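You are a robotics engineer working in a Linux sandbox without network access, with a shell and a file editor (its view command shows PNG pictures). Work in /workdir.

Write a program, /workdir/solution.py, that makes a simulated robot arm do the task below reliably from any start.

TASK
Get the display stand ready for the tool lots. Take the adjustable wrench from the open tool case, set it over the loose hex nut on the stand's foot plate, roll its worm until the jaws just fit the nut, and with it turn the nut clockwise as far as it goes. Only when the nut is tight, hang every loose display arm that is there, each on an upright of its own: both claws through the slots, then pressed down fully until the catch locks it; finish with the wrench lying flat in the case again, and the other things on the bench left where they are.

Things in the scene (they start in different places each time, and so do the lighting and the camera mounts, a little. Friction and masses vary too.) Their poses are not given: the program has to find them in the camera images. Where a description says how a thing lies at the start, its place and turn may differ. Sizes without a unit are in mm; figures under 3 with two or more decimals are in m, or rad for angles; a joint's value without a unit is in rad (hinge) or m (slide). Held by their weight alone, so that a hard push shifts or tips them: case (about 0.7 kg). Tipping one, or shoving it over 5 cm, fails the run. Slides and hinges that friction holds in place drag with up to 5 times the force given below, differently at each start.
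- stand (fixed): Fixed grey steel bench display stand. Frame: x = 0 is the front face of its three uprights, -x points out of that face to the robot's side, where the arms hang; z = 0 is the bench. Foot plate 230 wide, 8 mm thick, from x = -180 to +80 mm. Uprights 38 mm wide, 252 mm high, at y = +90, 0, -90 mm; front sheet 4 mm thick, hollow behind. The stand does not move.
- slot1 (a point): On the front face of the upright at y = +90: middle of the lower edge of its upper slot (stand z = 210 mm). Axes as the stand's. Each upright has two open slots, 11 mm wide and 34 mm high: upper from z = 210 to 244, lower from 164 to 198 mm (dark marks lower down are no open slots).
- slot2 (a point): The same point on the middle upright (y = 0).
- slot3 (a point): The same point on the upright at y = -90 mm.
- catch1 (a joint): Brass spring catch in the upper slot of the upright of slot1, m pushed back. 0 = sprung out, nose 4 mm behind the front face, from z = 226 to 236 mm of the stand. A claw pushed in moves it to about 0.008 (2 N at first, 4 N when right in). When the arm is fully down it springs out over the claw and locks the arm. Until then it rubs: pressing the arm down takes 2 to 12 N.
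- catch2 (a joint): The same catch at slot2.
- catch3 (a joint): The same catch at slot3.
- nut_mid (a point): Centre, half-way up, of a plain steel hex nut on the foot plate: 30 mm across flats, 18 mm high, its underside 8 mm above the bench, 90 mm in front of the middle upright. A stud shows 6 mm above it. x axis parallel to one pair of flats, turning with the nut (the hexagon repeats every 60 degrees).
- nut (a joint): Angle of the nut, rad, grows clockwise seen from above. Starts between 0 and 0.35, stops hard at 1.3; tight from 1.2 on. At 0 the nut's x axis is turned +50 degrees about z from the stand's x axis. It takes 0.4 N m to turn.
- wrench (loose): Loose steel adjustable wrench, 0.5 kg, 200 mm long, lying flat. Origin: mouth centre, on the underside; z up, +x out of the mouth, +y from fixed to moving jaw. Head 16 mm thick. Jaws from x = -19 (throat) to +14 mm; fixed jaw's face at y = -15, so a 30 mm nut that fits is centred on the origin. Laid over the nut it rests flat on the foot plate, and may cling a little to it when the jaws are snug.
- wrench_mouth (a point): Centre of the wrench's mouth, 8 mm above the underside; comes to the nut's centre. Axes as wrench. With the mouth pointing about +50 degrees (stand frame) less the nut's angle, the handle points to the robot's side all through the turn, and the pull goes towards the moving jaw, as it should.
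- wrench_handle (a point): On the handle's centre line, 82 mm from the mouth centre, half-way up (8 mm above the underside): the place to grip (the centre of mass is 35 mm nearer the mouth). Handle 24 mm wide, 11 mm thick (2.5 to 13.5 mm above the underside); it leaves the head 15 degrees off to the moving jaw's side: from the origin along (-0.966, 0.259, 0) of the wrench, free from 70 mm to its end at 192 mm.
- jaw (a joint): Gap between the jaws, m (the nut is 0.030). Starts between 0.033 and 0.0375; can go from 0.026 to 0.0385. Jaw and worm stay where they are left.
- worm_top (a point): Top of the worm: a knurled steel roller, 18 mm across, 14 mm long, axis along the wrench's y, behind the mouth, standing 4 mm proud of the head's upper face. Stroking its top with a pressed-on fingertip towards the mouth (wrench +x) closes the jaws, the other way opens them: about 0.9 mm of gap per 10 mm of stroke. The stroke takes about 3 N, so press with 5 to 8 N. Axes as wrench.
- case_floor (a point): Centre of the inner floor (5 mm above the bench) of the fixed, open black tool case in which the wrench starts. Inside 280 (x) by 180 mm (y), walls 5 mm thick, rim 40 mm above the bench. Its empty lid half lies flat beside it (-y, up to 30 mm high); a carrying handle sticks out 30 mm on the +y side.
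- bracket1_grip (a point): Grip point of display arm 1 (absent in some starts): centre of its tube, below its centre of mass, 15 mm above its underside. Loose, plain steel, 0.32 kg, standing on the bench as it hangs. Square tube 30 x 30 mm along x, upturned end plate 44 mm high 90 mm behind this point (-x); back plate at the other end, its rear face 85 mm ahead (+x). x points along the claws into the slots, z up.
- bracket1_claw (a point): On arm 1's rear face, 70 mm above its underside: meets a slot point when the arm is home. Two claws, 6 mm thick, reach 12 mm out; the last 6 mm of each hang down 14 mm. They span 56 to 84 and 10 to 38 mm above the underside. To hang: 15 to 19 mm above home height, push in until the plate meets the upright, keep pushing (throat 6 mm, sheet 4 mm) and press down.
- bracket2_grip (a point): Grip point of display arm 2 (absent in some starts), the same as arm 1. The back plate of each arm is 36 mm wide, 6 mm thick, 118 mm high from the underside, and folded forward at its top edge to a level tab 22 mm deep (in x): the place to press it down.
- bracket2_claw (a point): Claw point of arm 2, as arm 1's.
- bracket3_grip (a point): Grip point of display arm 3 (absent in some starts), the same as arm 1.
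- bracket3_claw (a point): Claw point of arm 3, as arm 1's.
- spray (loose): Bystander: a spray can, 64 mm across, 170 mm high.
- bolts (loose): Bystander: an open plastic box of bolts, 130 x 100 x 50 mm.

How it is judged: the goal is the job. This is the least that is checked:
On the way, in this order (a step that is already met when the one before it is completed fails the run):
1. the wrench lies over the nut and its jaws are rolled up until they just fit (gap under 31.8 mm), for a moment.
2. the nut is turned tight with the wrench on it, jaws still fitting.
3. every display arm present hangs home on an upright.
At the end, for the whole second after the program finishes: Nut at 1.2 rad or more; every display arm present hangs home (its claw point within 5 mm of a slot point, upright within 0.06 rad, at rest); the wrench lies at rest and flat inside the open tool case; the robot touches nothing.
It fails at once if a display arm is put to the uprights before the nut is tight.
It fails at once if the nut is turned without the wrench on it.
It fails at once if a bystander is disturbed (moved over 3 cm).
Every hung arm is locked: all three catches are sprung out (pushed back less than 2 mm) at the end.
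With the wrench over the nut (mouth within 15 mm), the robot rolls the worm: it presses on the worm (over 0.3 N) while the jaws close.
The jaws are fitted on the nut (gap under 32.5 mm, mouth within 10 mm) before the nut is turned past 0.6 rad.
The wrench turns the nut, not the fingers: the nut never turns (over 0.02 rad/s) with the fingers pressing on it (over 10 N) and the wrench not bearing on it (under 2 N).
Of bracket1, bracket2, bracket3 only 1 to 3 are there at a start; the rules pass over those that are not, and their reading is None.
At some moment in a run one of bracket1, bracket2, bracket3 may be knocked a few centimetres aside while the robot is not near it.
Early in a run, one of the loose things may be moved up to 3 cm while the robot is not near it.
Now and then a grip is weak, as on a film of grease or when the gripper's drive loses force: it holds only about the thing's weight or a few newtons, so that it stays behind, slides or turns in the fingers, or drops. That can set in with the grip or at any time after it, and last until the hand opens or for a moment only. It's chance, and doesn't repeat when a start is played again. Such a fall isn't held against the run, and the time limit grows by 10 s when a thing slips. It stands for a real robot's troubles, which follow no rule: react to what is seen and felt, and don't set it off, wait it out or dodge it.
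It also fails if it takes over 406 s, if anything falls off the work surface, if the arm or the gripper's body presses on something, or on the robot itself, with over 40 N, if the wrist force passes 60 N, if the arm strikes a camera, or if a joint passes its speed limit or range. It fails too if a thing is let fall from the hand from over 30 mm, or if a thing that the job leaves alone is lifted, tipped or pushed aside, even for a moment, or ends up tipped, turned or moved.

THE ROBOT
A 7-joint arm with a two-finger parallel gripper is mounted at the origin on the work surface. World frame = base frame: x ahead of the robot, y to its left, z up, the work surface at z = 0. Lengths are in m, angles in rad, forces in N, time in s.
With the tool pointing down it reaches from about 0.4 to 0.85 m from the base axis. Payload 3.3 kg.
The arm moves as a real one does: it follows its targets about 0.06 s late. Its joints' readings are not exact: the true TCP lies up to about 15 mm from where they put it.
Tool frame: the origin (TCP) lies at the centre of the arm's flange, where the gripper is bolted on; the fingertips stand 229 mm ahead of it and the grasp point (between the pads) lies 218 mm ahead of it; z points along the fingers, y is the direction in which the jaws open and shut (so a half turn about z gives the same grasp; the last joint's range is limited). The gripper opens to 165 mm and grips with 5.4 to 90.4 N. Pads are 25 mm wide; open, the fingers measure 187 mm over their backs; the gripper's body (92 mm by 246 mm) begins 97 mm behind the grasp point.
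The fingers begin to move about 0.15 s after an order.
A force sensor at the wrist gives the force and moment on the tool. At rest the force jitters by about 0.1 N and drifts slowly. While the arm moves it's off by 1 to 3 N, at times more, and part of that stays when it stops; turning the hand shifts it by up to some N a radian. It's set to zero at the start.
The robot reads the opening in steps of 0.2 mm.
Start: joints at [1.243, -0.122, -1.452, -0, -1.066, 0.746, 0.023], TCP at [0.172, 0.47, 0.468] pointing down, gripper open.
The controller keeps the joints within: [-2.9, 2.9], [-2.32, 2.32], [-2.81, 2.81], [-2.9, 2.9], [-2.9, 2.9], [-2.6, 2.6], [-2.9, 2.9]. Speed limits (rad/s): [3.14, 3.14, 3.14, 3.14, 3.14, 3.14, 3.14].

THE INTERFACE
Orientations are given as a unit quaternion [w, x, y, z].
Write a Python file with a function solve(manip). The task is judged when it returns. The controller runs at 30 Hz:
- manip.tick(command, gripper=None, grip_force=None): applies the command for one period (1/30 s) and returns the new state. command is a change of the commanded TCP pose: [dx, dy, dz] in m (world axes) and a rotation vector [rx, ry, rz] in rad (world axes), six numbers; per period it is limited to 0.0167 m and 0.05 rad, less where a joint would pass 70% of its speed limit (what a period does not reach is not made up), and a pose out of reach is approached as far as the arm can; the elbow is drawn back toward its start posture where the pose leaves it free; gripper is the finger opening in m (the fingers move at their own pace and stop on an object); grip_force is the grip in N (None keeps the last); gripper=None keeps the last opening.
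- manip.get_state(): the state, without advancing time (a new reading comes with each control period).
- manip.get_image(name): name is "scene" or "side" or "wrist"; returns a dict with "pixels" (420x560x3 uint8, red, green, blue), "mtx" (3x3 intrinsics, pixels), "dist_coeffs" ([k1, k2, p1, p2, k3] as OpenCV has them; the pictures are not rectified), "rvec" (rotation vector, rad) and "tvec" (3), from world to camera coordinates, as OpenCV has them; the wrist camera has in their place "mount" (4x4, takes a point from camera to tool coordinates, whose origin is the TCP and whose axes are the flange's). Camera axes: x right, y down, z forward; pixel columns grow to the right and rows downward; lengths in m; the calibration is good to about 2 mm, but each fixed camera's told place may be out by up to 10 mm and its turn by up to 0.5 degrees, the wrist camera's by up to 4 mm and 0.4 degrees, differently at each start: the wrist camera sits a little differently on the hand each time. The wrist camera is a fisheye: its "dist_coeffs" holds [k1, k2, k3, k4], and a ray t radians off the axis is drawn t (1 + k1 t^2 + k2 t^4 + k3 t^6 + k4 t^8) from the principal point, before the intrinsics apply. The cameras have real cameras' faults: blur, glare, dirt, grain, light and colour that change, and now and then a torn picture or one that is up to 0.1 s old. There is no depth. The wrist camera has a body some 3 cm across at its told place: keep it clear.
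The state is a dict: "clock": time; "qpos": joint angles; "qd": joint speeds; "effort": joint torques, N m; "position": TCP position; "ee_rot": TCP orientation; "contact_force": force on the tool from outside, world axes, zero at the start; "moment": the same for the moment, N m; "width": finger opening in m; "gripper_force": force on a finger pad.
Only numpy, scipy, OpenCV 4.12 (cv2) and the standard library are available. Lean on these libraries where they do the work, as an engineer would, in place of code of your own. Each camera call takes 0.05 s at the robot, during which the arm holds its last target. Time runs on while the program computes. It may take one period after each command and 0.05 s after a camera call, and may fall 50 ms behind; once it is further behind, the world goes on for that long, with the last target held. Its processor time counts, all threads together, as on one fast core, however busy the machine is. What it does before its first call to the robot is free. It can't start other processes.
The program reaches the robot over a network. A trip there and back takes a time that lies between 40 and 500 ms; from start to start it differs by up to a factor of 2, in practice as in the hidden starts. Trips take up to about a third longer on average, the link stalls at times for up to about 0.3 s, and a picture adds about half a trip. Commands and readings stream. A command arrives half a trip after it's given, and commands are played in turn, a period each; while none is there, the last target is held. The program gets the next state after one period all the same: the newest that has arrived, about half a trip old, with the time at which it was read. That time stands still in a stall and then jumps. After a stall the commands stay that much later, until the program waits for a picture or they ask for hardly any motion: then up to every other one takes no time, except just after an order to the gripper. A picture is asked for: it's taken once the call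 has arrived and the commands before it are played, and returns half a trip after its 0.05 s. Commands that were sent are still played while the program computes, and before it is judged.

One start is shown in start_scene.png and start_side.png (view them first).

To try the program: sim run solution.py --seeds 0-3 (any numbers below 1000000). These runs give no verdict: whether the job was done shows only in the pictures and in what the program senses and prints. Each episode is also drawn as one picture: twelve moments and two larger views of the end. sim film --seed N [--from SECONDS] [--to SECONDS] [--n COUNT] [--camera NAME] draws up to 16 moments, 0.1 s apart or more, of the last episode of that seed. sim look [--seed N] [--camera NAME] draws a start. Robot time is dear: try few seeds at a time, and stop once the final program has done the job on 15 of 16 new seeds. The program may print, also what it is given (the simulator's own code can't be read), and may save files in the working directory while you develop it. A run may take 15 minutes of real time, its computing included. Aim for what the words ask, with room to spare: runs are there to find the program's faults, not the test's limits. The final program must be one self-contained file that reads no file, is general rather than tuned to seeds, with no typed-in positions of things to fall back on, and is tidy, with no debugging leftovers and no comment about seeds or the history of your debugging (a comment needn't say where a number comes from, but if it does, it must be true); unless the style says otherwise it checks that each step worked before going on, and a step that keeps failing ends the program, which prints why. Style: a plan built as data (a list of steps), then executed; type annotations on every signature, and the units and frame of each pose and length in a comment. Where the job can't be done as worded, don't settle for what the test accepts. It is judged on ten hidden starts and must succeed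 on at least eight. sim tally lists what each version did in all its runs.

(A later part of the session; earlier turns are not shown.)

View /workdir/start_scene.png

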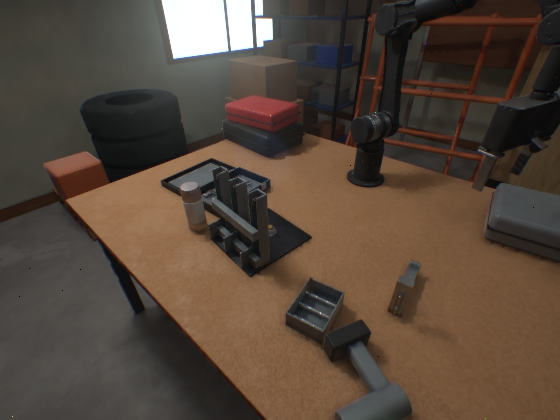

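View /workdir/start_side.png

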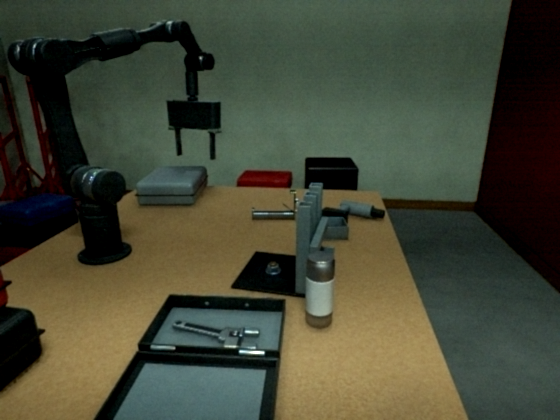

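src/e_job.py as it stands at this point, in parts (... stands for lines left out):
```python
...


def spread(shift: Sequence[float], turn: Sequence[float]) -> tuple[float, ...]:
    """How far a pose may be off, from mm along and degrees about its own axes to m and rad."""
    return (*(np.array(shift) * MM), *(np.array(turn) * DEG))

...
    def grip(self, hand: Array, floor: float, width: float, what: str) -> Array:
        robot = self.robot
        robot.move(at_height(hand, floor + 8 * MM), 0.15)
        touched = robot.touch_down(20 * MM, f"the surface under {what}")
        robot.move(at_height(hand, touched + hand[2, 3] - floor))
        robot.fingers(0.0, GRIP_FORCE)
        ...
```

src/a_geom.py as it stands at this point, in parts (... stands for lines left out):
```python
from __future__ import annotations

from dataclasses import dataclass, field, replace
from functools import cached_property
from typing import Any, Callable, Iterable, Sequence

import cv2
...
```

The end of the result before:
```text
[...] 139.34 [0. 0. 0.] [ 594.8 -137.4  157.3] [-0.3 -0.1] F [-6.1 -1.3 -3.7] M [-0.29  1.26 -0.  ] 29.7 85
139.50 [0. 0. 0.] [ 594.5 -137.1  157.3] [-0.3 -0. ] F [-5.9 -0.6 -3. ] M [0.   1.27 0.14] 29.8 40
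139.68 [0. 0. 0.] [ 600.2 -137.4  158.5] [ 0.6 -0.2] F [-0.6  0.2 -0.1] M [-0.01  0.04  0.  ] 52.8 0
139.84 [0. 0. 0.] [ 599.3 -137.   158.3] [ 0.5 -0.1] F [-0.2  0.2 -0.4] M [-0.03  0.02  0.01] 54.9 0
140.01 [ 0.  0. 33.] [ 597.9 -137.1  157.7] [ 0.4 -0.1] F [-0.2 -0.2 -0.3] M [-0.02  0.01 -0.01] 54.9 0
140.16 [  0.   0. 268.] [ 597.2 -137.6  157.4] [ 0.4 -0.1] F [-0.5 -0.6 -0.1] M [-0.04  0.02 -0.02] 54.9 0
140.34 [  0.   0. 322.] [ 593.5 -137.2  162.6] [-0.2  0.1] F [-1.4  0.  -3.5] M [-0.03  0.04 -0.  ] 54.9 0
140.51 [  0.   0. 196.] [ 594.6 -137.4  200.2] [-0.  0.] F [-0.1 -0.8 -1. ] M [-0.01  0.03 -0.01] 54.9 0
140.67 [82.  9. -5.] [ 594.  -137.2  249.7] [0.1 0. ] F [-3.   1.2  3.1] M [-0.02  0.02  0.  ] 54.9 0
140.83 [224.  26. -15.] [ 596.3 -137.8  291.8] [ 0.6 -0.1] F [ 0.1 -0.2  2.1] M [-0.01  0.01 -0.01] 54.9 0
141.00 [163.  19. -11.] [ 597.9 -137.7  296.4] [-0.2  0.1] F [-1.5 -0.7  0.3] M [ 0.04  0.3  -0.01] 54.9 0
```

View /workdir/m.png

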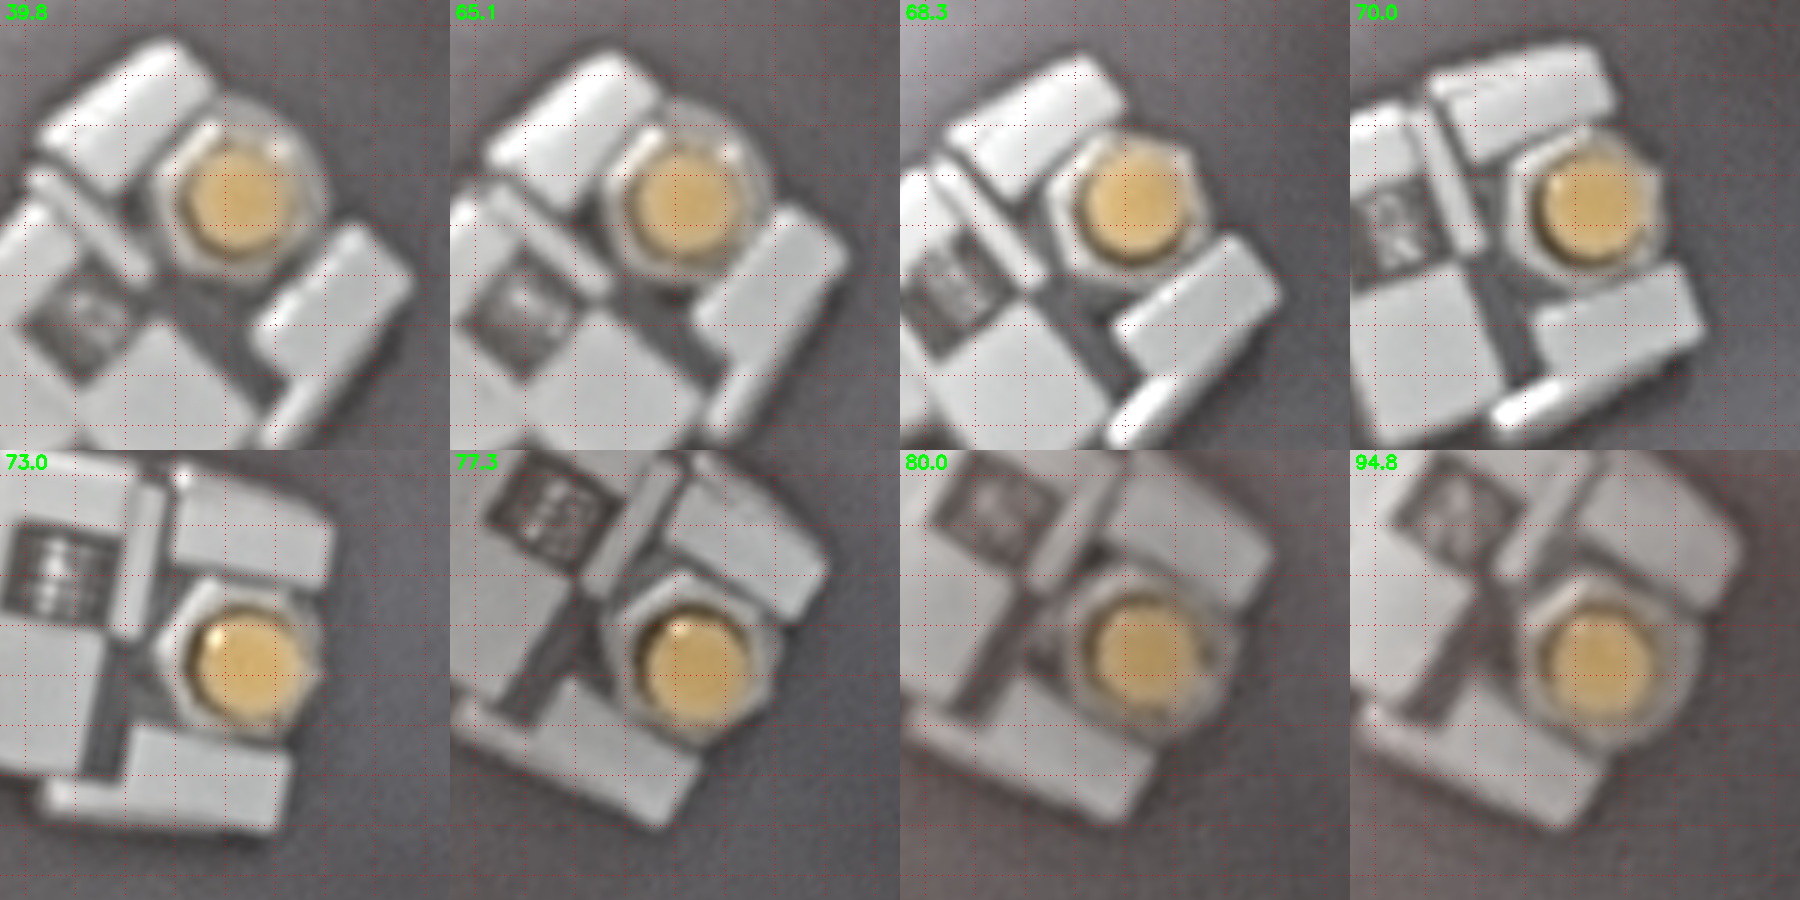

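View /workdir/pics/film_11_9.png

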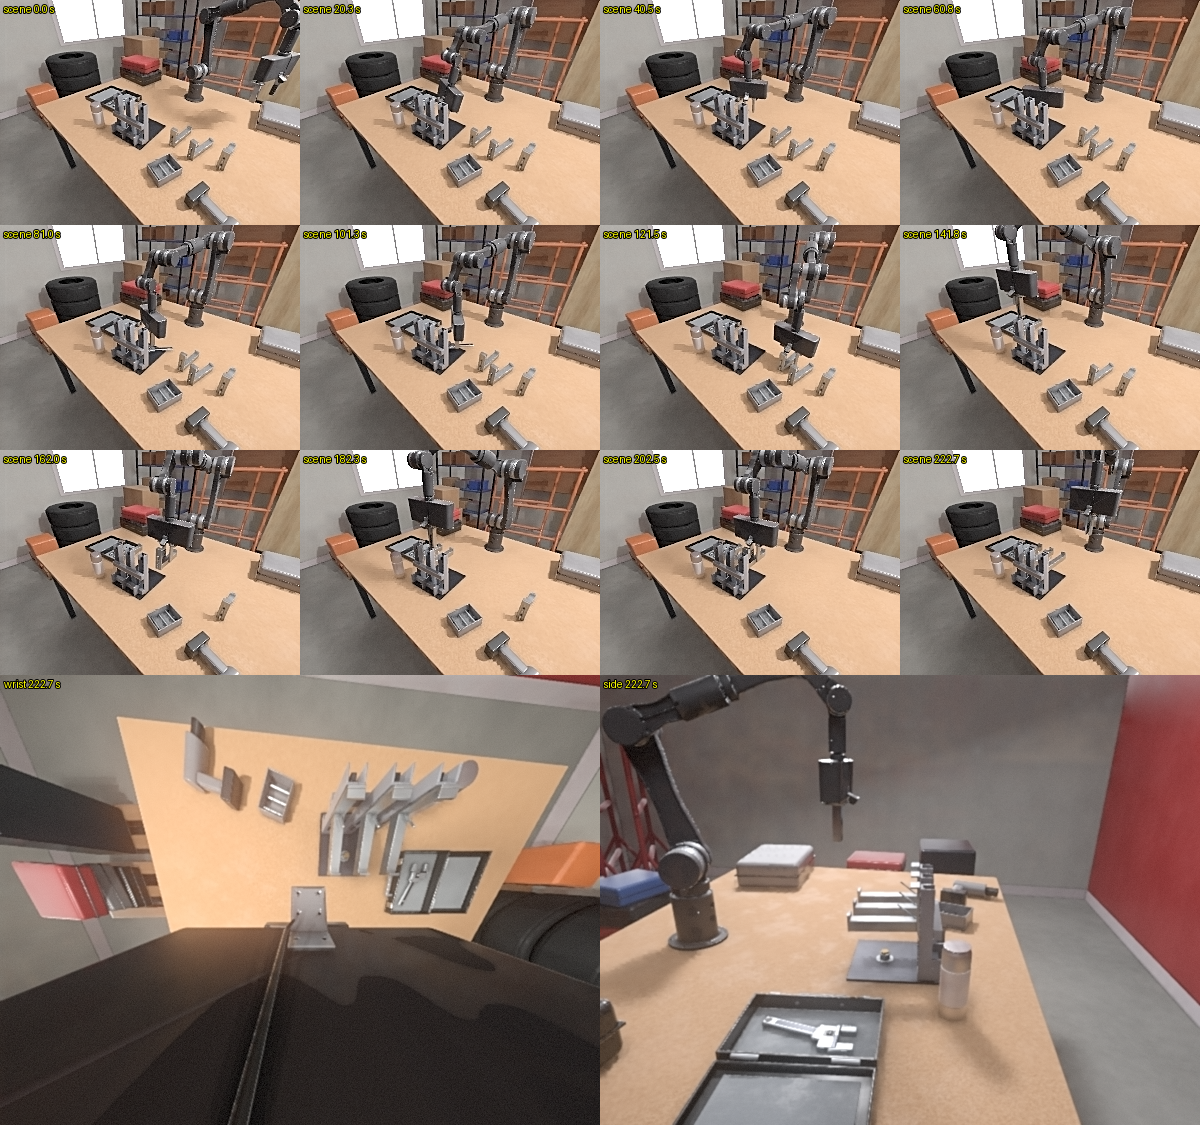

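```bash
cd /workdir; python3 - <<'E'
s=open('src/d_robot.py').read()
a=s.index("    def feel(");b=s.index("    def fingers(")
s=s[:a]+'''    def feel(self, direction: Array, distance: float, limit: float, speed: float, lead: float,
             zero: Array | None = None) -> Array | None:
        """Creep along `direction` (unit vector, world) for up to `distance` (m), until `limit` (N) pushes back.

        Returns the measured pose at that moment, or None if nothing was met. `speed` (m/s) drops to a fifth once
        the command is `lead` (m) ahead of the readings, which bounds the force whatever the link's delay. `zero` is
        the force reading (N) without contact.
        """
        zero = self.settle() if zero is None else zero
        start, origin = self.goal, self.hand[:3, 3]
        gone, done = 0.0, np.inf
        while self.state["clock"] < done:
            if (zero - self.force) @ direction > limit:
                return self.hand
            ahead = gone - (self.hand[:3, 3] - origin) @ direction
            gone = min(distance, gone + speed * PERIOD * (1 if ahead < lead else 0.2))
            if gone == distance:
                done = min(done, self.state["clock"] + self.lag + 0.15)
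            self.tick(shifted(start, gone * direction))
        return None

    def touch_down(self, expected: float, doubt: float, what: str, limit: float = 3.0) -> float:
        """Lower the hand until it feels `what` with `limit` (N); returns the fingertips' height there (m).

        That height is `expected` (m) give or take `doubt` (m); the way down to there is taken faster.
        """
        zero = self.settle()
        self.goal = self.hand
        contact, approach = None, self.goal[2, 3] - expected - doubt
        if approach > 3 * MM:
            contact = self.feel(-UP, approach, limit + 2, 22 * MM, 7 * MM, zero)
        if contact is None:
            contact = self.feel(-UP, self.goal[2, 3] - expected + doubt + limit / STIFFNESS + 2 * MM, limit,
                                8 * MM, 3.5 * MM + limit / STIFFNESS, zero)
        if contact is None:
            raise StepFailed(f"did not feel {what}")
        self.move(at_height(self.goal, contact[2, 3]))
        return float(contact[2, 3])

'''+s[b:]
s=s.replace('''    def tick(self''','''    @property
    def side_force(self) -> Array:
        """Level force at the fingertips (N, world axes), from the moment, which is less noisy than the force."""
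        return np.cross(UP, self.state["moment"]) / TOOL_IN_HAND[2, 3]

    def tick(self''')
s=s.replace('''        while self.state["clock"] < done or (np.abs(self.state["qd"]).max() > 0.01 and self.state["clock"] < done + 0.6):
''','''        while self.state["clock"] < done + (0.6 if np.abs(self.state["qd"]).max() > 0.01 else 0):
''')
s=s.replace("np.sqrt(length / speed))","np.sqrt(6 * length / ACCELERATION))").replace("UP = np","ACCELERATION = 1.2  # m/s^2, peak\nUP = np")
open('src/d_robot.py','w').write(s)
s=open('src/c_vision.py').read()
s+='''def without(view: View, frame: Array, boxes: Sequence[Line]) -> View:
    """The view with known boxes (low and high corner, mm, in `frame`) masked out, so that they do not distract."""
    clear = view.clear.copy()
    for (x0, y0, z0), (x1, y1, z1) in boxes:
        rims = outline([], [rectangle(x0, x1, y0, y1, z) for z in (z0, z1)], 10)
        for piece in np.array_split(np.argsort(rims.points[:, int(y1 - y0 > x1 - x0)]), 5):
            hull = cv2.convexHull(view.project(apply(frame, rims.points[piece])).round().astype(np.int32))
            cv2.fillConvexPoly(clear, hull, 0)
    return replace(view, clear=cv2.erode(clear, np.ones((3, 3))))


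'''
open('src/c_vision.py','w').write(s)
s=open('src/b_models.py').read()
s=s.replace('''def case_model()''','''CASE_WALLS = [[(-147, -97, 5), (-138, 97, 40)], [(138, -97, 5), (147, 97, 40)],
              [(-147, 88, 5), (147, 97, 40)], [(-147, -110, 5), (147, -88, 40)]]  # mm, case frame


def case_model()''')
a=s.index("FIXED_JAW_RIM = ");b=s.index("def arm_model")
s=s[:a]+'''def wrench_model() -> Model:
    handle = apply(pose(yaw=HANDLE_TURN), flat([(-76, 12), (-192, 12), (-192, -12), (-76, -12)], 13.5))
    head = [[(-19, -34), (14, -31), (14, -15), (-19, -15)],  # fixed jaw
            [(-19, 20), (14, 20), (14, 36), (-19, 39)],  # moving jaw, in the middle of its starting range
            [(-22, 36), (-64, 38), (-74, 0), (-55, -3), (-55, -28), (-29, -28), (-29, 0)],
            [(-20, 3), (-20, 15)]]
    window = rectangle(-50, -30, 2, 19.5, 16)[::-1]
    return outline([handle, window] + [flat(line, 16) for line in head], [], 3.5, BRIGHT)


'''+s[b:]
s=s.replace('''    return outline([[(-88, -15, 30), (70, -15, 30)], [(70, 15, 30), (-88, 15, 30)],
                    [(-94, 15, 44), (-94, -15, 44)], rectangle(63, 85, -18, 18, 118)], [], 3.5, STEEL,
                   [[(63, -18, 114), (85, 18, 118)]])''','''    tube = [[(-88, -15, 30), (70, -15, 30)], [(70, 15, 30), (-88, 15, 30)]]
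    ends = [[(-94, 15, 44), (-94, -15, 44)], rectangle(63, 85, -18, 18, 118)]
    return outline(tube + 2 * ends, [], 3.5, STEEL, [[(63, -18, 114), (85, 18, 118)]])  # the ends count double''')
s=s.replace("STAND, STUD, CASE, ARM, HAND = stand_model(), stud_model(), case_model(), arm_model(), hand_model()","STAND, STUD, CASE = stand_model(), stud_model(), case_model()\nWRENCH, ARM, HAND = wrench_model(), arm_model(), hand_model()")
open('src/b_models.py','w').write(s)
E
cat > src/e_job.py <<'E'
# ---------------------------------------------------------------- the job

# Hand poses (m, world frame) from which the camera sweeps the part of the bench that the arm can reach.
SWEEP = [pose((0.35, y, 0.28)) for y in (0.33, 0.0, -0.3)]
ALL_YAWS = np.arange(-180, 180, 4) * DEG  # rad
GRIP_FORCE = 85.0  # N

NUT = pose((-90 * MM, 0, 8 * MM))  # stand frame: the wrench's origin when it lies on the nut
MOUTH_AT_START = 50 * DEG - 0.175  # rad, stand frame: the flats in the middle of the nut's starting range
MOUTH_AT_STOP = 50 * DEG - 1.3  # rad, stand frame: the flats when the nut is at its stop
SNUG_PLAY = 7 * DEG  # rad, backlash from side to side of jaws 31 mm apart
WORM = np.array([-37.5, 10, 20]) * MM  # top of the worm seen from the nut, along the wrench's axes
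LEVER = 135 * MM  # from the nut to where a finger pushes the handle
STRADDLE = 56 * MM  # opening of the fingers on either side of the handle
HANDLE_WIDTH = 24 * MM
HANDLE_GRIP = pose(yaw=HANDLE_TURN) @ pose((-90 * MM, 0, 1.2 * MM))  # wrench frame: the hand on the handle
WRENCH_IN_CASE = pose((85 * MM, -18 * MM, 5 * MM))  # case frame: the wrench in the middle of the floor
WRENCH_CARRY = 65 * MM  # height above the bench, clear of the case's rim and the stud

TUBE_WIDTH = 30 * MM
TUBE_GRIP = pose((-5 * MM, 0, 10 * MM))  # arm frame: the hand on the tube
CLAWS = np.array([90, 0, 47]) * MM  # arm frame: middle of the two claws
ARM_HOME = np.array([-85, 0, 140]) * MM  # stand frame: origin of an arm at home on the middle upright
HOOK_RISE = 17 * MM  # above home, for the claws to pass through the slots
TAB_TOP = 258 * MM  # stand frame z of the tab of an arm at home
UPRIGHTS = (-90 * MM, 0.0, 90 * MM)  # stand frame y
ARM_SEEN = 0.58  # correlation above which a display arm is taken to be there


def spread(shift: Sequence[float], turn: Sequence[float]) -> tuple[float, ...]:
    """How far a pose may be off, from mm along and degrees about its own axes to m and rad."""
    return (*(np.array(shift) * MM), *(np.array(turn) * DEG))


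def yaws_near(frame: Array, degrees: float) -> Array:
    """Headings (rad, world) within some degrees of a pose's."""
    return yaw_of(frame) + np.arange(-degrees, degrees + 1, 2) * DEG


def require(condition: bool, complaint: str) -> None:
    if not condition:
        raise StepFailed(complaint)


class Job:
    """What is known about the bench, and the steps that act on it.

    Poses are in m in the world frame of the joint readings. That frame is a little warped, so each thing is looked
    at again, and its height is felt, close to where the hand will work on it.
    """

    def __init__(self, robot: Robot) -> None:
        self.robot = robot
        self.stand = self.case = self.wrench = np.eye(4)
        self.nut = np.eye(4)  # on the foot plate under the stud, axes as the stand's
        self.mouth = MOUTH_AT_START  # rad, stand frame: where the wrench points while it is on the nut
        self.press = 7.5  # N on the worm
        self.arms: list[Array] = []  # loose display arms
        self.all_hung = False
        self.put_back: Callable[[], None] | None = None  # sets down what the hand holds
        self.held_width = 0.0  # m

    def note(self, text: str) -> None:
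        print(f"{self.robot.state['clock']:6.1f} s  {text}")

    # ------------------------------------------------------------ gripping and recovering

    def grip(self, hand: Array, floor: float, width: float, put_back: Callable[[], None], what: str) -> float:
        """From above `hand`, feel for the surface (expected at `floor`, m) and grip a thing `width` (m) wide.

        Returns the surface's height as felt (m). `put_back` is used if a later step has to let go of the thing.
        """
        robot = self.robot
        touched = robot.touch_down(floor, 4 * MM, f"the surface under {what}")
        robot.move(at_height(hand, touched + hand[2, 3] - floor))
        robot.fingers(0.0, GRIP_FORCE)
        opening = robot.await_fingers()
        require(abs(opening - width) < 2.5 * MM, f"the fingers closed to {opening / MM:.1f} mm on {what}")
        self.put_back, self.held_width = put_back, width
        self.watch_grip()
        return touched

    def watch_grip(self, bump: float = np.inf) -> None:
        """From now on, fail if the thing leaves the fingers or something pushes it sideways with `bump` (N)."""
        robot = self.robot
        zero, strikes = robot.side_force, 0

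        def watch() -> None:
            nonlocal strikes
            require(self.holding(), "it slipped out of the fingers")
            strikes = strikes + 1 if np.linalg.norm(robot.side_force - zero) > bump else 0
            require(strikes < 3, "it ran into something")

        robot.watch = watch

    def holding(self) -> bool:
        return self.put_back is not None and abs(self.robot.state["width"] - self.held_width) < 3.5 * MM

    def release(self, opening: float) -> None:
        """Open the fingers to `opening` (m)."""
        self.robot.watch = self.put_back = None
        self.robot.fingers(opening)
        self.robot.await_fingers()

    def recover(self) -> None:
        """After a failure: take the load off, set down what is still held, and get clear."""
        robot = self.robot
        robot.watch = None
        robot.settle()
        robot.move(level(robot.hand))
        if self.holding():
            self.put_back()
        self.release(max(robot.state["width"], 50 * MM))
        robot.move(shifted(robot.goal, UP * 0.06), 0.2)
        self.arms = []

    # ------------------------------------------------------------ finding the stand and the case

    def survey(self) -> None:
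        """Calibrate the wrist camera on the open fingers, and find the stand and the case."""
        robot, shots = self.robot, []
        robot.fingers(0.165)
        for hand in SWEEP:
            robot.travel(hand, 0.23)
            shots.append((robot.snap(), robot.hand, robot.state["width"]))
        robot.mount = calibrate_mount([shot[0] for shot in shots])
        views = [robot.place(*shot) for shot in shots]

        def best_fit(model: Model, guesses: list[Sighting], doubt: Sequence[float]) -> Sighting:
            return max((fit([min(views, key=lambda v: apart(v.camera, g.frame))], model, g.frame, doubt,
                            (7, 5, 4, 3, 2.5)) for g in guesses), key=lambda seen: seen.support)

        plates = search(views, FOOT_PLATE, np.array([0.65, 0, 0]), (0.25, 0.5), np.arange(-45, 46, 3) * DEG, 5 * MM, 6)
        stand = best_fit(STAND, plates, spread((10, 10, 8), (0.3, 0.3, 3)))
        require(stand.support > 0.33, "the stand was not seen")
        cases = search(views, CASE, np.array([0.55, 0, stand.frame[2, 3]]), (0.3, 0.6), ALL_YAWS, 6 * MM, 5)
        case = best_fit(CASE, cases, spread((15, 15, 2), (0.2, 0.2, 3)))
        require(case.support > 0.33, "the case was not seen")
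        self.stand, self.case = level(stand.frame), level(case.frame)

    def gauge_stand(self) -> None:
        """Look at the stand from close by and feel the height of its foot plate."""
        robot = self.robot
        robot.fingers(0.06)
        robot.travel(self.stand @ pose((-0.23, 0, 0.18)), 0.18)
        view = robot.look()
        robot.move(self.stand @ pose((-0.155, 0, 22 * MM)))
        bench = robot.touch_down(self.stand[2, 3] + 8 * MM, 12 * MM, "the foot plate") - 8 * MM
        robot.move(self.stand @ pose((-0.2, 0, 0.11)))
        seen = fit([view], STAND, at_height(self.stand, bench), spread((5, 5, 1), (0.3, 0.3, 2)))
        require(seen.support > 0.3, "the stand is not where it was first seen")
        self.stand, self.case = at_height(level(seen.frame), bench), at_height(self.case, bench)
        self.nut, self.wrench = self.stand @ NUT, self.case @ WRENCH_IN_CASE

    def see_case(self, view: View) -> None:
        guess = search([view], CASE, self.case[:3, 3], (0.05, 0.05), yaws_near(self.case, 16), 4 * MM, 1)[0]
        if guess.support > 0.5:
            seen = fit([view], CASE, guess.frame, spread((5, 5, 1), (0.2, 0.2, 2)))
            self.case = at_height(level(seen.frame), self.case[2, 3])

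    # ------------------------------------------------------------ the wrench

    def in_case(self, wrench: Array) -> bool:
        """Whether a wrench at this pose (world) lies wholly between the case's walls."""
        return bool((np.abs(apply(inverse(self.case) @ wrench, WRENCH.points)[:, :2]) < (0.143, 0.093)).all())

    def see_wrench(self, views: Sequence[View], half: float, yaws: Array) -> float:
        """Find the wrench within `half` (m) of where it is believed to be; returns the correlation."""
        views = [without(view, self.case, CASE_WALLS) for view in views]
        found = search(views, WRENCH, self.wrench[:3, 3], (half, half), yaws, 2.5 * MM, 1)[0]
        seen = fit(views, WRENCH, found.frame, spread((2, 2, 0.5), (0.2, 0.2, 1.5)), (3, 2.5, 2))
        self.wrench = at_height(level(seen.frame), self.wrench[2, 3])
        return found.support

    def find_wrench(self) -> None:
        """Look for the wrench around where it was last, first from higher up and then from close by."""
        robot = self.robot
        robot.fingers(STRADDLE)
        bench, middle = self.stand[2, 3], self.wrench @ HANDLE_GRIP
        robot.travel(pose(middle[:3, 3], yaw_of(self.stand)) @ pose((-0.125, 0, 0.11)), bench + 0.09)
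        high = robot.look()
        if apart(middle, self.case) < 0.2:
            self.see_case(high)
        self.see_wrench([high], 0.11, ALL_YAWS)
        robot.move(at_height(self.wrench @ HANDLE_GRIP @ pose((-0.05, 0, 0)), bench + 0.07))
        require(self.see_wrench([high, robot.look()], 0.012, yaws_near(self.wrench, 10)) > 0.25,
                "the wrench was not seen")

    def pick_wrench(self) -> None:
        """Grip the handle and lift the wrench to carrying height."""
        robot = self.robot
        self.find_wrench()
        hand = self.wrench @ HANDLE_GRIP
        robot.move(at_height(hand, robot.goal[2, 3]))
        robot.move(shifted(hand, UP * (0.018 if self.in_case(self.wrench) else 0.04)))
        floor = self.grip(hand, self.wrench[2, 3], HANDLE_WIDTH, self.lay_wrench_in_case, "the wrench")
        if self.in_case(self.wrench):
            self.case = at_height(self.case, floor - 5 * MM)
        elif robot.feel(UP, 25 * MM, 16.0, 25 * MM, 10 * MM) is not None:
            robot.move(at_height(hand, floor + HANDLE_GRIP[2, 3]))
            self.release(STRADDLE)
            raise StepFailed("the wrench clings to the nut")
        robot.move(at_height(robot.goal, self.stand[2, 3] + WRENCH_CARRY), 0.15)

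    def carry_wrench(self, target: Array) -> None:
        """Take the held wrench to above `target` (world), keeping track of where it would fall."""
        robot = self.robot
        self.watch_grip(bump=3.5)
        for hand in robot.path(at_height(target @ HANDLE_GRIP, robot.goal[2, 3]), 0.16):
            self.wrench = at_height(level(robot.hand) @ inverse(HANDLE_GRIP), target[2, 3])
            robot.tick(hand)
        self.wrench = target

    def lay_wrench_in_case(self) -> None:
        """Set the held wrench down in the case, even if it hangs askew in the fingers."""
        robot = self.robot
        target = self.case @ WRENCH_IN_CASE
        hand = target @ HANDLE_GRIP
        if apart(robot.goal, hand) > 0.04:
            robot.move(at_height(robot.goal, self.stand[2, 3] + 0.12), 0.15)
            self.carry_wrench(target)
        self.watch_grip()
        robot.move(at_height(hand, min(robot.goal[2, 3], hand[2, 3] + 0.06)), 0.1)
        robot.move(shifted(hand, UP * 0.02), 0.06)
        robot.touch_down(hand[2, 3], 3 * MM, "the case's floor", limit=14.0)
        self.wrench = target
        self.release(STRADDLE)

    def set_wrench_on_nut(self) -> None:
        """Slide the open jaws over the nut, just above the foot plate, and leave the wrench lying there."""
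        robot = self.robot
        self.pick_wrench()
        before_nut = pose((-42 * MM, -2.3 * MM, 4 * MM))  # with the open mouth centred on the nut
        ready = self.nut @ pose(yaw=self.mouth) @ before_nut
        self.carry_wrench(ready)
        self.watch_grip(bump=2.5)
        robot.move(ready @ HANDLE_GRIP, 0.06)
        view = robot.look()
        wrench = fit([view], WRENCH, robot.hand @ inverse(HANDLE_GRIP), spread((4, 1.2, 1), (0.2, 0.2, 0.5)), (4, 3, 2.5))
        held = inverse(robot.hand) @ level(wrench.frame)
        stud = fit([view], STUD, at_height(self.nut, self.stand[2, 3]), spread((3, 3, 0.1), (0.01,) * 3), (5, 4, 3))
        self.nut = at_height(level(stud.frame), self.nut[2, 3])
        self.watch_grip()
        for aside, turn in ((0, 0), (2, 0), (-2, 0), (0, 6), (0, -6), (4, 0), (-4, 0)):  # mm, degrees
            on = self.nut @ pose(yaw=self.mouth + turn * DEG)
            start = on @ pose((8 * MM, aside * MM, 0)) @ before_nut @ inverse(held)
            robot.move(at_height(level(start), (ready @ HANDLE_GRIP)[2, 3]))
            contact = robot.feel(on[:3, 0], 48 * MM, 5.0, 16 * MM, 9 * MM)
            require(contact is not None, "the wrench's throat did not meet the nut")
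            depth = (inverse(on) @ contact @ held)[0, 3]
            if depth > -6 * MM:
                break
            robot.move(robot.goal @ pose((-12 * MM, 0, 0)))
        else:
            raise StepFailed("the jaws would not go over the nut")
        back = on[:3, 1] * 1.5 * MM - on[:3, 0] * 1.5 * MM  # off the throat, and the fixed jaw towards its flat
        robot.move(at_height(shifted(level(contact), back), (on @ HANDLE_GRIP)[2, 3]))
        robot.settle()
        self.release(50 * MM)
        self.wrench, self.mouth = on, self.mouth + turn * DEG
        robot.move(shifted(robot.goal, UP * 0.035))

    def stroke_worm(self, sense: int, count: int) -> None:
        """Stroke the worm `count` times with the shut fingertips: sense +1 closes the jaws, -1 opens them."""
        robot = self.robot
        wrench = self.nut @ pose(yaw=self.mouth)
        top, along = apply(wrench, WORM), sense * wrench[:3, 0]
        heading = yaw_of(self.stand) + np.clip(self.mouth, -22 * DEG, 22 * DEG)  # keeps the body off the uprights

        def spot(ahead: float, z: float) -> Array:
            """Hand pose `ahead` mm along the stroke from the worm, at height z (m)."""
            return at_height(pose(top + ahead * MM * along, heading), z)

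        robot.fingers(0.0, 60.0)
        robot.travel(spot(0, top[2] + 12 * MM), top[2] + 12 * MM)
        robot.await_fingers()
        robot.move(spot(0, top[2] + 4 * MM))
        z = robot.touch_down(top[2], 3 * MM, "the worm")
        require(abs(z - top[2]) < 3 * MM, "the worm is not at its height")
        robot.move(spot(0, z + 4 * MM))
        robot.move(spot(-9, z + 3 * MM), 0.06)
        zero = robot.settle()
        depth = (self.press - 5 * sense * 0.6 - 2) / STIFFNESS  # dragging the fingertip outwards presses it on too
        for _ in range(count):
            pressing = []
            for target, speed in ((spot(-9, z - depth), 0.02), (spot(14, z - depth), 0.025),
                                  (spot(10, z + 4 * MM), 0.04), (spot(-9, z + 3 * MM), 0.06)):
                for hand in robot.path(target, speed):
                    robot.tick(hand)
                    pressing.append(robot.force[2] - zero[2])
            depth += 0.6 * (self.press - np.percentile(pressing, 75)) / STIFFNESS
        robot.move(shifted(robot.goal, UP * 0.012))

    def astride(self, mouth: float, side: int) -> Array:
        """Hand pose with a finger on the handle of a wrench that points along `mouth` (rad, stand frame).

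        The finger is the one that pushes clockwise (side +1) or anticlockwise (-1); side 0 touches with neither.
        """
        handle = mouth + HANDLE_TURN
        place = apply(self.nut @ pose(yaw=handle), (-LEVER, side * (STRADDLE - HANDLE_WIDTH) / 2, 3 * MM))
        return pose(place, yaw_of(self.stand) + max(handle, -15 * DEG))  # keeps the body off the display arms

    def felt_mouth(self, side: int) -> float:
        """Where the wrench points (rad, stand frame), from the measured pose of the finger on that side."""
        x, y = (inverse(self.nut) @ self.robot.hand)[:2, 3]
        offset = side * (STRADDLE - HANDLE_WIDTH) / 2
        return float(np.arctan2(-y, -x) + np.arcsin(offset / np.hypot(x, y)) - HANDLE_TURN)

    def swing(self, start: float, end: float, rate: float, limit: float, zero: Array) -> list[tuple[float, float]]:
        """Push the handle from `start` to `end` (mouth angles, rad, stand frame) at `rate` (rad/s).

        Stops early when the finger pushes with `limit` (N) more than `zero`. Returns (angle felt, force) readings.
        """
        robot, readings = self.robot, []
        side = 1 if end < start else -1
        robot.move(self.astride(start, side), 0.08)
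        for mouth in np.arange(start, end, -side * rate * PERIOD):
            robot.tick(self.astride(mouth, side))
            readings.append((self.felt_mouth(side), side * float((zero - robot.side_force) @ robot.goal[:3, 1])))
            if readings[-1][1] > limit:
                break
        return readings

    def straddle_handle(self) -> Array:
        """Put a finger on either side of the handle; returns the side force reading (N) there."""
        robot = self.robot
        robot.fingers(STRADDLE, GRIP_FORCE)
        above = shifted(self.astride(self.mouth, 0), UP * 0.018)
        robot.travel(above, self.nut[2, 3] + 0.03)
        robot.await_fingers()
        require(robot.feel(-UP, 0.018, 6.0, 22 * MM, 7 * MM) is None, "a finger came down on the handle")
        return robot.side_force

    def measure_play(self) -> float:
        """Backlash (rad) of the wrench on the nut from side to side. Leaves the wrench in the middle of it."""
        robot = self.robot
        zero = self.straddle_handle()
        self.swing(self.mouth + 3 * DEG, self.mouth - 14 * DEG, 12 * DEG, 25.0, zero)
        robot.settle()
        clockwise, drag = self.felt_mouth(1), float(np.linalg.norm(robot.side_force - zero))
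        robot.move(self.astride(clockwise, 1))
        robot.settle()
        readings = self.swing(clockwise - 2 * DEG, clockwise + 28 * DEG, 7 * DEG, max(2.0, 0.65 * drag), zero)
        anticlockwise = readings[-1][0]
        robot.settle()
        overrun = self.felt_mouth(-1) - anticlockwise  # the nut gives way while the last commands are played
        self.mouth = (clockwise + anticlockwise) / 2 + overrun
        robot.move(self.astride(anticlockwise + overrun, 0), 0.08)
        self.note(f"DBG cw {clockwise/DEG:.1f} ccw {anticlockwise/DEG:.1f} over {overrun/DEG:.1f} drag {drag:.1f} {[(round(a/DEG,1),round(f,1)) for a,f in readings[::4]]}")
        return anticlockwise - clockwise

    def fit_jaws(self) -> None:
        """Roll the worm until the backlash shows that the jaws just fit."""
        robot, strokes, last_play = self.robot, 5, 26 * DEG
        for _ in range(4):
            self.stroke_worm(+1, strokes)
            play = self.measure_play()
            self.note(f"backlash {play / DEG:.1f} degrees")
            if play < SNUG_PLAY:
                return
            # Jaws that close askew stall on the nut's corners, so square the wrench up before rolling on.
            robot.move(self.astride(self.mouth + play / 2, 1), 0.08)
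            robot.move(self.astride(self.mouth - 0.4 * DEG, 1), 0.02)
            robot.settle()
            robot.move(self.astride(self.mouth, 0), 0.08)
            if play > last_play - 2 * DEG:
                self.press = min(self.press + 3.5, 18.0)  # the fingertip only skidded
            strokes, last_play = 2 + int(play / (8 * DEG)), play
        raise StepFailed("the jaws do not close on the nut")

    def turn_nut(self) -> None:
        """Push the handle clockwise until the nut meets its stop."""
        robot = self.robot
        if apart(robot.goal, self.astride(self.mouth, 0)) > 0.02 or robot.goal[2, 3] > self.nut[2, 3] + 0.01:
            self.straddle_handle()
        robot.settle()
        zero = robot.side_force
        slow_from = min(MOUTH_AT_STOP + 4 * DEG, self.mouth)
        readings = self.swing(self.mouth + 3 * DEG, slow_from, 14 * DEG, 30.0, zero)
        drag = max(force for _, force in readings[-30:])
        require(drag < 30.0, "the nut will not turn")
        readings = self.swing(slow_from, MOUTH_AT_STOP - 30 * DEG, 5 * DEG, min(drag + 8.0, 32.0), zero)
        self.note(f"DBG drag {drag:.1f} {[(round(a/DEG,1),round(f,1)) for a,f in readings[::5]]}")
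        stopped = readings[-1][1] > drag + 4.0
        robot.move(self.astride(readings[-1][0], 0), 0.06)
        robot.move(shifted(robot.goal, UP * 0.04))
        self.wrench = self.nut @ pose(yaw=readings[-1][0])
        robot.move(self.nut @ pose(yaw=-20 * DEG) @ pose((-0.15, 0.03, 0.05)))
        self.see_wrench([robot.look()], 0.015, yaws_near(self.wrench, 12))
        self.mouth = wrap(yaw_of(self.wrench) - yaw_of(self.stand))
        self.note(f"wrench turned to {self.mouth / DEG:.1f} degrees")
        require(apart(self.wrench, self.nut) < 10 * MM, "the wrench came off the nut")
        require(stopped and self.mouth < MOUTH_AT_STOP + 3 * DEG, "the nut did not reach its stop")

    def loosen_jaws(self) -> None:
        """Roll the worm back a little, because snug jaws cling to the nut."""
        if apart(self.wrench, self.nut) < 10 * MM:
            self.stroke_worm(-1, 3)

    def return_wrench(self) -> None:
        robot = self.robot
        self.pick_wrench()
        self.carry_wrench(self.case @ WRENCH_IN_CASE)
        self.lay_wrench_in_case()
        robot.move(shifted(robot.goal, UP * 0.06))
        self.find_wrench()
        require(self.in_case(self.wrench), "the wrench does not lie inside the case")

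    # ------------------------------------------------------------ the display arms

    def find_arms(self) -> None:
        """List the display arms that stand on the bench, nearest to the stand first."""
        robot, views = self.robot, []
        side = -np.sign(self.case[1, 3] - self.stand[1, 3])  # the side of the stand away from the case
        for y in (0.17, 0.3, 0.43):
            robot.travel(pose((0.33, side * y, 0.26)), 0.2)
            views.append(robot.look())
        self.arms = []
        for seen in search(views, ARM, np.array([0.55, side * 0.25, self.stand[2, 3]]), (0.25, 0.4), ALL_YAWS, 4 * MM, 12):
            offsets = [np.abs((inverse(arm) @ seen.frame)[:2, 3]) for arm in self.arms]
            if seen.support > ARM_SEEN and not any(x < 0.17 and y < 0.028 for x, y in offsets):
                self.arms.append(seen.frame)
        self.arms.sort(key=lambda arm: side * arm[1, 3])
        self.note(f"{len(self.arms)} loose display arm(s)")

    def pick_arm(self, guess: Array) -> None:
        """Look at an arm from close by, since it may have been knocked, grip its tube and lift it."""
        robot = self.robot
        robot.fingers(52 * MM)
        robot.travel(guess @ pose((-0.13, 0, 0.14)), robot.goal[2, 3])
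        view = robot.look()
        found = search([view], ARM, guess[:3, 3], (0.045, 0.045), yaws_near(guess, 40), 3 * MM, 1)[0]
        require(found.support > ARM_SEEN, "the display arm is no longer there")
        arm = level(fit([view], ARM, found.frame, spread((3, 3, 0.5), (0.1, 0.1, 2)), (3, 2.5, 2)).frame)
        hand = arm @ TUBE_GRIP
        robot.move(at_height(hand, robot.goal[2, 3]))
        robot.move(at_height(hand, arm[2, 3] + 0.036))
        self.grip(hand, arm[2, 3], TUBE_WIDTH, lambda: self.set_arm_back(hand), "the display arm")
        robot.move(at_height(robot.goal, self.stand[2, 3] + ARM_HOME[2] + HOOK_RISE + TUBE_GRIP[2, 3]), 0.2)

    def gate(self, hand: Array) -> Array:
        """Hand pose on the way between `hand` (world) and the stand's front that keeps a held arm off the uprights."""
        x, y = (inverse(self.stand) @ hand)[:2, 3]
        return at_height(self.stand @ pose((min(x, -0.13), np.clip(y, -0.17, 0.17), 0)), self.robot.goal[2, 3])

    def set_arm_back(self, hand: Array) -> None:
        """Stand the held arm where it was gripped, with the hand at `hand` (world)."""
        robot = self.robot
        self.watch_grip()
        if apart(robot.goal, hand) > 0.01:
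            robot.move(at_height(robot.goal, self.stand[2, 3] + ARM_HOME[2] + HOOK_RISE + TUBE_GRIP[2, 3]), 0.05)
            robot.move(robot.goal @ pose((-0.025, 0, 0)), 0.05)
            if apart(robot.goal, hand) > apart(self.gate(hand), hand):
                robot.move(self.gate(hand), 0.2)
            robot.move(at_height(hand, robot.goal[2, 3]), 0.2)
        robot.move(at_height(hand, min(robot.goal[2, 3], hand[2, 3] + 0.04)), 0.15)
        robot.touch_down(hand[2, 3], 3 * MM, "the bench", limit=14.0)

    def hook_arm(self, y: float) -> Array:
        """Put the held arm's claws through the upright at `y` (m, stand frame) and lower it.

        Returns the hand pose that rests on the arm's tab when it is home.
        """
        robot = self.robot
        self.watch_grip(bump=5.0)
        robot.move(self.gate(robot.goal), 0.25)
        robot.move(self.stand @ pose(ARM_HOME + (-28 * MM, y, HOOK_RISE)) @ TUBE_GRIP, 0.25)
        view = robot.look()
        gripped = robot.hand @ inverse(TUBE_GRIP)
        arm = fit([view], ARM, gripped, spread((4, 1, 0.5), (0.3, 0.3, 0.5)), (6, 5, 4, 3, 2.5))
        claw_error = (apply(inverse(gripped) @ arm.frame, CLAWS) - CLAWS) * (1, 1, 0)
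        stand = fit([view], STAND, self.stand, spread((4, 3, 1), (0.3, 0.3, 0.7)))
        face = apply(inverse(self.stand) @ stand.frame, (0, y, 0.2)) * (1, 1, 0)
        seat = self.stand @ pose(ARM_HOME + face - claw_error) @ TUBE_GRIP  # the hand when the arm is home
        self.watch_grip()
        for aside, higher in ((0, 0), (2.5, 0), (-2.5, 0), (0, 3.5), (0, -3.5)):  # mm
            robot.move(seat @ pose((-19 * MM, aside * MM, HOOK_RISE + higher * MM)))
            zero = robot.settle()
            contact = robot.feel(seat[:3, 0], 35 * MM, 6.5, 14 * MM, 9 * MM, zero)
            require(contact is not None, "the back plate did not meet the upright")
            self.note(f"DBG pushed {((inverse(seat) @ contact)[:3, 3] / MM).round(1)}")
            if (inverse(seat) @ contact)[0, 3] > -6.5 * MM:
                break
            robot.move(robot.goal @ pose((-14 * MM, 0, 0)))
        else:
            raise StepFailed("the claws would not go through the slots")
        robot.move(robot.goal @ pose(((inverse(robot.goal) @ contact)[0, 3] + 5 * MM, 0, 0)))  # keeps pushing
        robot.feel(-UP, HOOK_RISE + (higher + 3) * MM, 18.0, 16 * MM, 9 * MM, zero)
        robot.settle()
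        self.note(f"DBG lowered {((inverse(seat) @ robot.hand)[:3, 3] / MM).round(1)} {(robot.force-zero).round(1)}")
        require(contact[2, 3] - robot.hand[2, 3] > 8 * MM, "the claws did not hook on")
        robot.move(level(robot.hand))
        self.release(52 * MM)
        return self.stand @ pose(face + (-13 * MM, 0, TAB_TOP))

    def press_home(self, tab: Array) -> None:
        """Press on the tab, harder than the catch can rub, and check that it is down at `tab` (hand pose, world)."""
        robot = self.robot
        robot.move(at_height(robot.goal, tab[2, 3] + 0.03))
        robot.fingers(0.01)
        robot.move(shifted(tab, UP * 0.025))
        robot.move(shifted(tab, UP * 0.012))
        error = robot.touch_down(tab[2, 3], 2 * MM, "the tab", limit=22.0) - tab[2, 3]
        robot.move(shifted(tab, UP * 0.035))
        robot.move(robot.goal @ pose((-0.1, 0, 0)))
        self.note(f"tab pressed to {error / MM:+.1f} mm of its home height")
        require(abs(error) < 3 * MM, "the display arm is not home")

    def hang_arm(self, rank: int) -> None:
        """Hang the next loose arm, if there is one. The uprights are filled from the far side: `rank` 0, 1, 2."""
        if not self.arms and not self.all_hung:
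            self.find_arms()
            require(rank > 0 or bool(self.arms), "no display arm was seen")
            self.all_hung = not self.arms
        if self.arms:
            arm = self.arms.pop(0)
            self.pick_arm(arm)
            self.press_home(self.hook_arm(UPRIGHTS[rank] * np.sign(self.stand[1, 3] - self.case[1, 3])))

    def withdraw(self) -> None:
        self.robot.move(at_height(self.robot.goal, 0.31))
        self.robot.settle()


# ---------------------------------------------------------------- the plan

@dataclass(frozen=True)
class Step:
    name: str
    action: Callable[[], None]  # checks its own result and raises StepFailed
    tries: int = 3
    retry_from: str | None = None  # the step to go back to after a failure, if not this one


def make_plan(job: Job) -> list[Step]:
    return [
        Step("survey the bench", job.survey),
        Step("gauge the stand", job.gauge_stand, retry_from="survey the bench"),
        Step("set the wrench on the nut", job.set_wrench_on_nut, tries=5),
        Step("fit the jaws", job.fit_jaws, retry_from="set the wrench on the nut"),
        Step("turn the nut", job.turn_nut),
        Step("loosen the jaws", job.loosen_jaws),
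        Step("return the wrench", job.return_wrench, tries=5, retry_from="loosen the jaws"),
        *(Step(f"hang display arm {rank + 1}", partial(job.hang_arm, rank), tries=5) for rank in range(3)),
        Step("withdraw", job.withdraw),
    ]


def execute(job: Job, plan: list[Step]) -> None:
    names = [step.name for step in plan]
    failures: Counter[str] = Counter()
    index = 0
    while index < len(plan):
        step = plan[index]
        job.note(step.name)
        try:
            step.action()
            index += 1
        except StepFailed as failure:
            failures[step.name] += 1
            job.note(f"failed: {failure}")
            try:
                job.recover()
            except StepFailed as mishap:
                job.note(f"while recovering: {mishap}")
                job.put_back = None
                job.recover()
            if failures[step.name] >= step.tries:
                job.note(f"giving up: could not {step.name} in {step.tries} tries, the last time because {failure}")
                return
            index = names.index(step.retry_from or step.name)
    job.note("done")


def solve(manip: Any) -> None:
    job = Job(Robot(manip))
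    execute(job, make_plan(job))
E
sed -i 's/^from dataclasses import dataclass, field, replace/from collections import Counter\nfrom dataclasses import dataclass, replace/; s/import cached_property/import cached_property, partial/; s/Callable, Iterable,/Callable,/' src/a_geom.py
cat >> rec.txt <<'E'
def _desc(T): return np.r_[T[:3, 3] * 1e3, Rotation.from_matrix(T[:3, :3]).as_euler('xyz', degrees=True)].round(1).tolist()
_NAMES = {id(globals()[n]): n for n in 'STAND STUD CASE WRENCH ARM HAND FOOT_PLATE'.split()}
_fit, _search = fit, search
def fit(views, model, start, spread, *a):
    r = _fit(views, model, start, spread, *a)
    if id(model) in _NAMES and _NAMES[id(model)] != 'HAND' and spread[0] < .009: print('         fit', _NAMES[id(model)], round(r.support, 2), 'moved', _desc(inverse(start) @ r.frame))
    return r
def search(views, model, c, h, y, cell, count):
    r = _search(views, model, c, h, y, cell, max(count, 2))
    print('         search', _NAMES.get(id(model)), [(round(x.support, 2), *[round(_desc(x.frame)[i]) for i in (0, 1, 5)]) for x in r[:6 if count > 6 else 2]])
    return r[:count]
E
./run.sh 9
```

```text
seed 9: ran (279.6 s, 1.45 s of it while the program computed)
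  peaks (forces smoothed over 0.04 s; joint_speed as a share of its limit): {'wrist_N': 48.1, 'joint_speed': 0.5}
  printed:
       0.0 s  survey the bench
             search FOOT_PLATE [(1.03, 685, -45, 3), (0.67, 525, -415, 6)]
             search CASE [(0.74, 490, -384, 4), (0.74, 502, -576, -176)]
       6.2 s  gauge the stand
             fit STAND 0.61 moved [-2.0, -2.4, -0.0, -0.4, -0.2, 0.2]
      13.7 s  set the wrench on the nut
             search CASE [(0.91, 487, -400, 5), (0.39, 483, -348, 5)]
             fit CASE 0.54 moved [-4.6, -0.8, -0.9, 0.1, 0.0, 0.5]
             search WRENCH [(0.6, 568, -419, 4), (0.44, 551, -366, 12)]
             fit WRENCH 0.54 moved [-0.1, -0.2, 0.0, -0.0, 0.0, 1.3]
             search WRENCH [(0.56, 569, -416, 5)]
             fit WRENCH 0.55 moved [-0.0, -1.7, 0.0, 0.0, 0.0, 0.8]
             fit WRENCH 0.4 moved [0.8, -0.5, 0.2, 0.0, 0.0, -0.0]
             fit STUD 0.75 moved [0.9, -0.1, 0.0, 0.0, 0.0, 0.0]
      34.1 s  fit the jaws
      62.8 s  DBG cw 27.7 ccw 34.3 over 1.5 drag 8.1 [(16.3, 1.2), (23.4, -0.2), (25.8, -0.3), (26.2, -0.1), (26.3, -0.1), (27.7, -0.1), (28.4, -0.1), (29.2, 1.7), (30.2, 1.3), (31.1, 1.3), (32.0, 1.4), (32.9, 1.8), (33.8, 3.9)]
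      62.8 s  backlash 6.6 degrees
      62.8 s  turn the nut
      73.6 s  DBG drag 16.6 [(-13.0, 18.7), (-13.2, 19.1), (-13.4, 19.5), (-14.0, 19.5), (-14.6, 19.9), (-15.0, 20.2), (-15.7, 19.4), (-16.3, 20.7), (-16.9, 20.9), (-17.4, 21.1), (-18.1, 20.0), (-18.6, 20.6), (-19.4, 19.9), (-19.8, 18.8), (-20.4, 18.4), (-21.2, 18.5), (-22.0, 17.6), (-22.6, 17.3), (-23.4, 17.1), (-24.2, 16.2), (-25.1, 16.0), (-26.0, 14.7), (-26.9, 14.1), (-27.6, 14.1), (-28.1, 15.4), (-28.3, 17.8), (-28.5, 19.3), (-29.0, 18.2), (-29.2, 20.6), (-29.3, 22.2), (-29.4, 23.6), (-30.1, 21.3), (-30.3, 24.2)]
             search WRENCH [(0.55, 589, -49, -29)]
             fit WRENCH 0.44 moved [1.0, 0.7, 0.1, -0.0, 0.0, 1.0]
      76.6 s  wrench turned to -33.4 degrees
      76.6 s  loosen the jaws
      89.8 s  return the wrench
             search WRENCH [(0.7, 585, -46, -28), (0.36, 685, -136, 176)]
             fit WRENCH 0.45 moved [-0.6, 0.4, 0.0, 0.0, -0.0, 0.5]
             search WRENCH [(0.58, 588, -48, -28)]
             fit WRENCH 0.37 moved [-1.8, 0.8, 0.1, 0.0, 0.0, 0.6]
             search CASE [(0.9, 484, -399, 5), (0.39, 492, -451, 5)]
             fit CASE 0.54 moved [-4.9, -2.6, -0.2, 0.0, 0.0, -0.1]
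             search WRENCH [(0.63, 571, -414, 4), (0.38, 553, -368, 8)]
             fit WRENCH 0.6 moved [-1.0, -1.1, -0.0, 0.0, -0.0, 0.3]
             search WRENCH [(0.59, 570, -414, 4)]
             fit WRENCH 0.6 moved [-0.8, -0.5, 0.0, -0.0, 0.0, 0.0]
     116.1 s  hang display arm 1
             search ARM [(0.96, 536, 334, -12), (0.95, 488, 234, -4), (0.94, 488, 454, 0), (0.59, 568, 326, 168), (0.57, 588, 322, -12), (0.54, 672, 286, 152)]
     123.3 s  3 loose display arm(s)
             search ARM [(0.8, 488, 234, -4), (0.55, 524, 231, -4)]
             fit ARM 0.62 moved [0.9, 0.7, 0.1, -0.0, -0.0, 0.2]
             fit ARM 0.78 moved [-1.0, 0.6, -0.0, -0.1, -0.0, 0.2]
             fit STAND 0.53 moved [-0.3, 2.5, -1.1, -0.2, -0.3, 0.1]
     139.6 s  DBG pushed [-1.9  0.  16.6]
     142.3 s  DBG lowered [-1.5 -0.1  0.4] [-12.   -0.5   7.8]
     149.1 s  failed: did not feel the tab
     151.6 s  hang display arm 1
             search ARM [(0.96, 536, 334, -12), (0.94, 492, 454, 0), (0.59, 568, 326, 168), (0.57, 588, 322, -12), (0.54, 672, 282, 148), (0.51, 456, 450, -180)]
     157.4 s  2 loose display arm(s)
             search ARM [(0.8, 536, 331, -10), (0.61, 581, 325, -8)]
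             fit ARM 0.7 moved [-0.2, 0.1, 0.0, 0.0, -0.0, -0.3]
     171.0 s  failed: it ran into something
     183.5 s  hang display arm 1
             search ARM [(0.95, 536, 334, -12), (0.94, 488, 450, 0), (0.59, 572, 326, 168), (0.58, 588, 322, -12), (0.53, 672, 282, 148), (0.51, 456, 450, -180)]
     189.2 s  2 loose display arm(s)
             search ARM [(0.81, 536, 331, -10), (0.62, 581, 325, -6)]
             fit ARM 0.69 moved [0.6, -0.2, 0.1, 0.0, -0.0, 0.3]
     202.4 s  failed: it ran into something
     214.9 s  hang display arm 1
             search ARM [(0.95, 536, 330, -8), (0.95, 488, 450, 0), (0.59, 572, 326, 168), (0.58, 588, 322, -12), (0.54, 672, 282, 148), (0.52, 676, 302, 168)]
     220.7 s  2 loose display arm(s)
             search ARM [(0.81, 536, 330, -8), (0.64, 581, 324, -8)]
             fit ARM 0.64 moved [0.5, -0.0, 0.1, 0.0, -0.0, -0.7]
     234.3 s  failed: it ran into something
     246.2 s  hang display arm 1
             search ARM [(0.95, 540, 330, -8), (0.94, 488, 450, 0), (0.58, 592, 318, -12), (0.58, 572, 326, 172), (0.52, 676, 282, 148), (0.51, 448, 450, -180)]
     252.0 s  2 loose display arm(s)
             search ARM [(0.81, 540, 330, -10), (0.66, 585, 324, -6)]
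             fit ARM 0.67 moved [1.5, 1.1, 0.1, 0.0, -0.0, -0.5]
     265.4 s  failed: it ran into something
     277.9 s  giving up: could not hang display arm 1 in 5 tries, the last time because it ran into something
seed 9 drawn, picture: /workdir/pics/film_12_9.png
1 run
```

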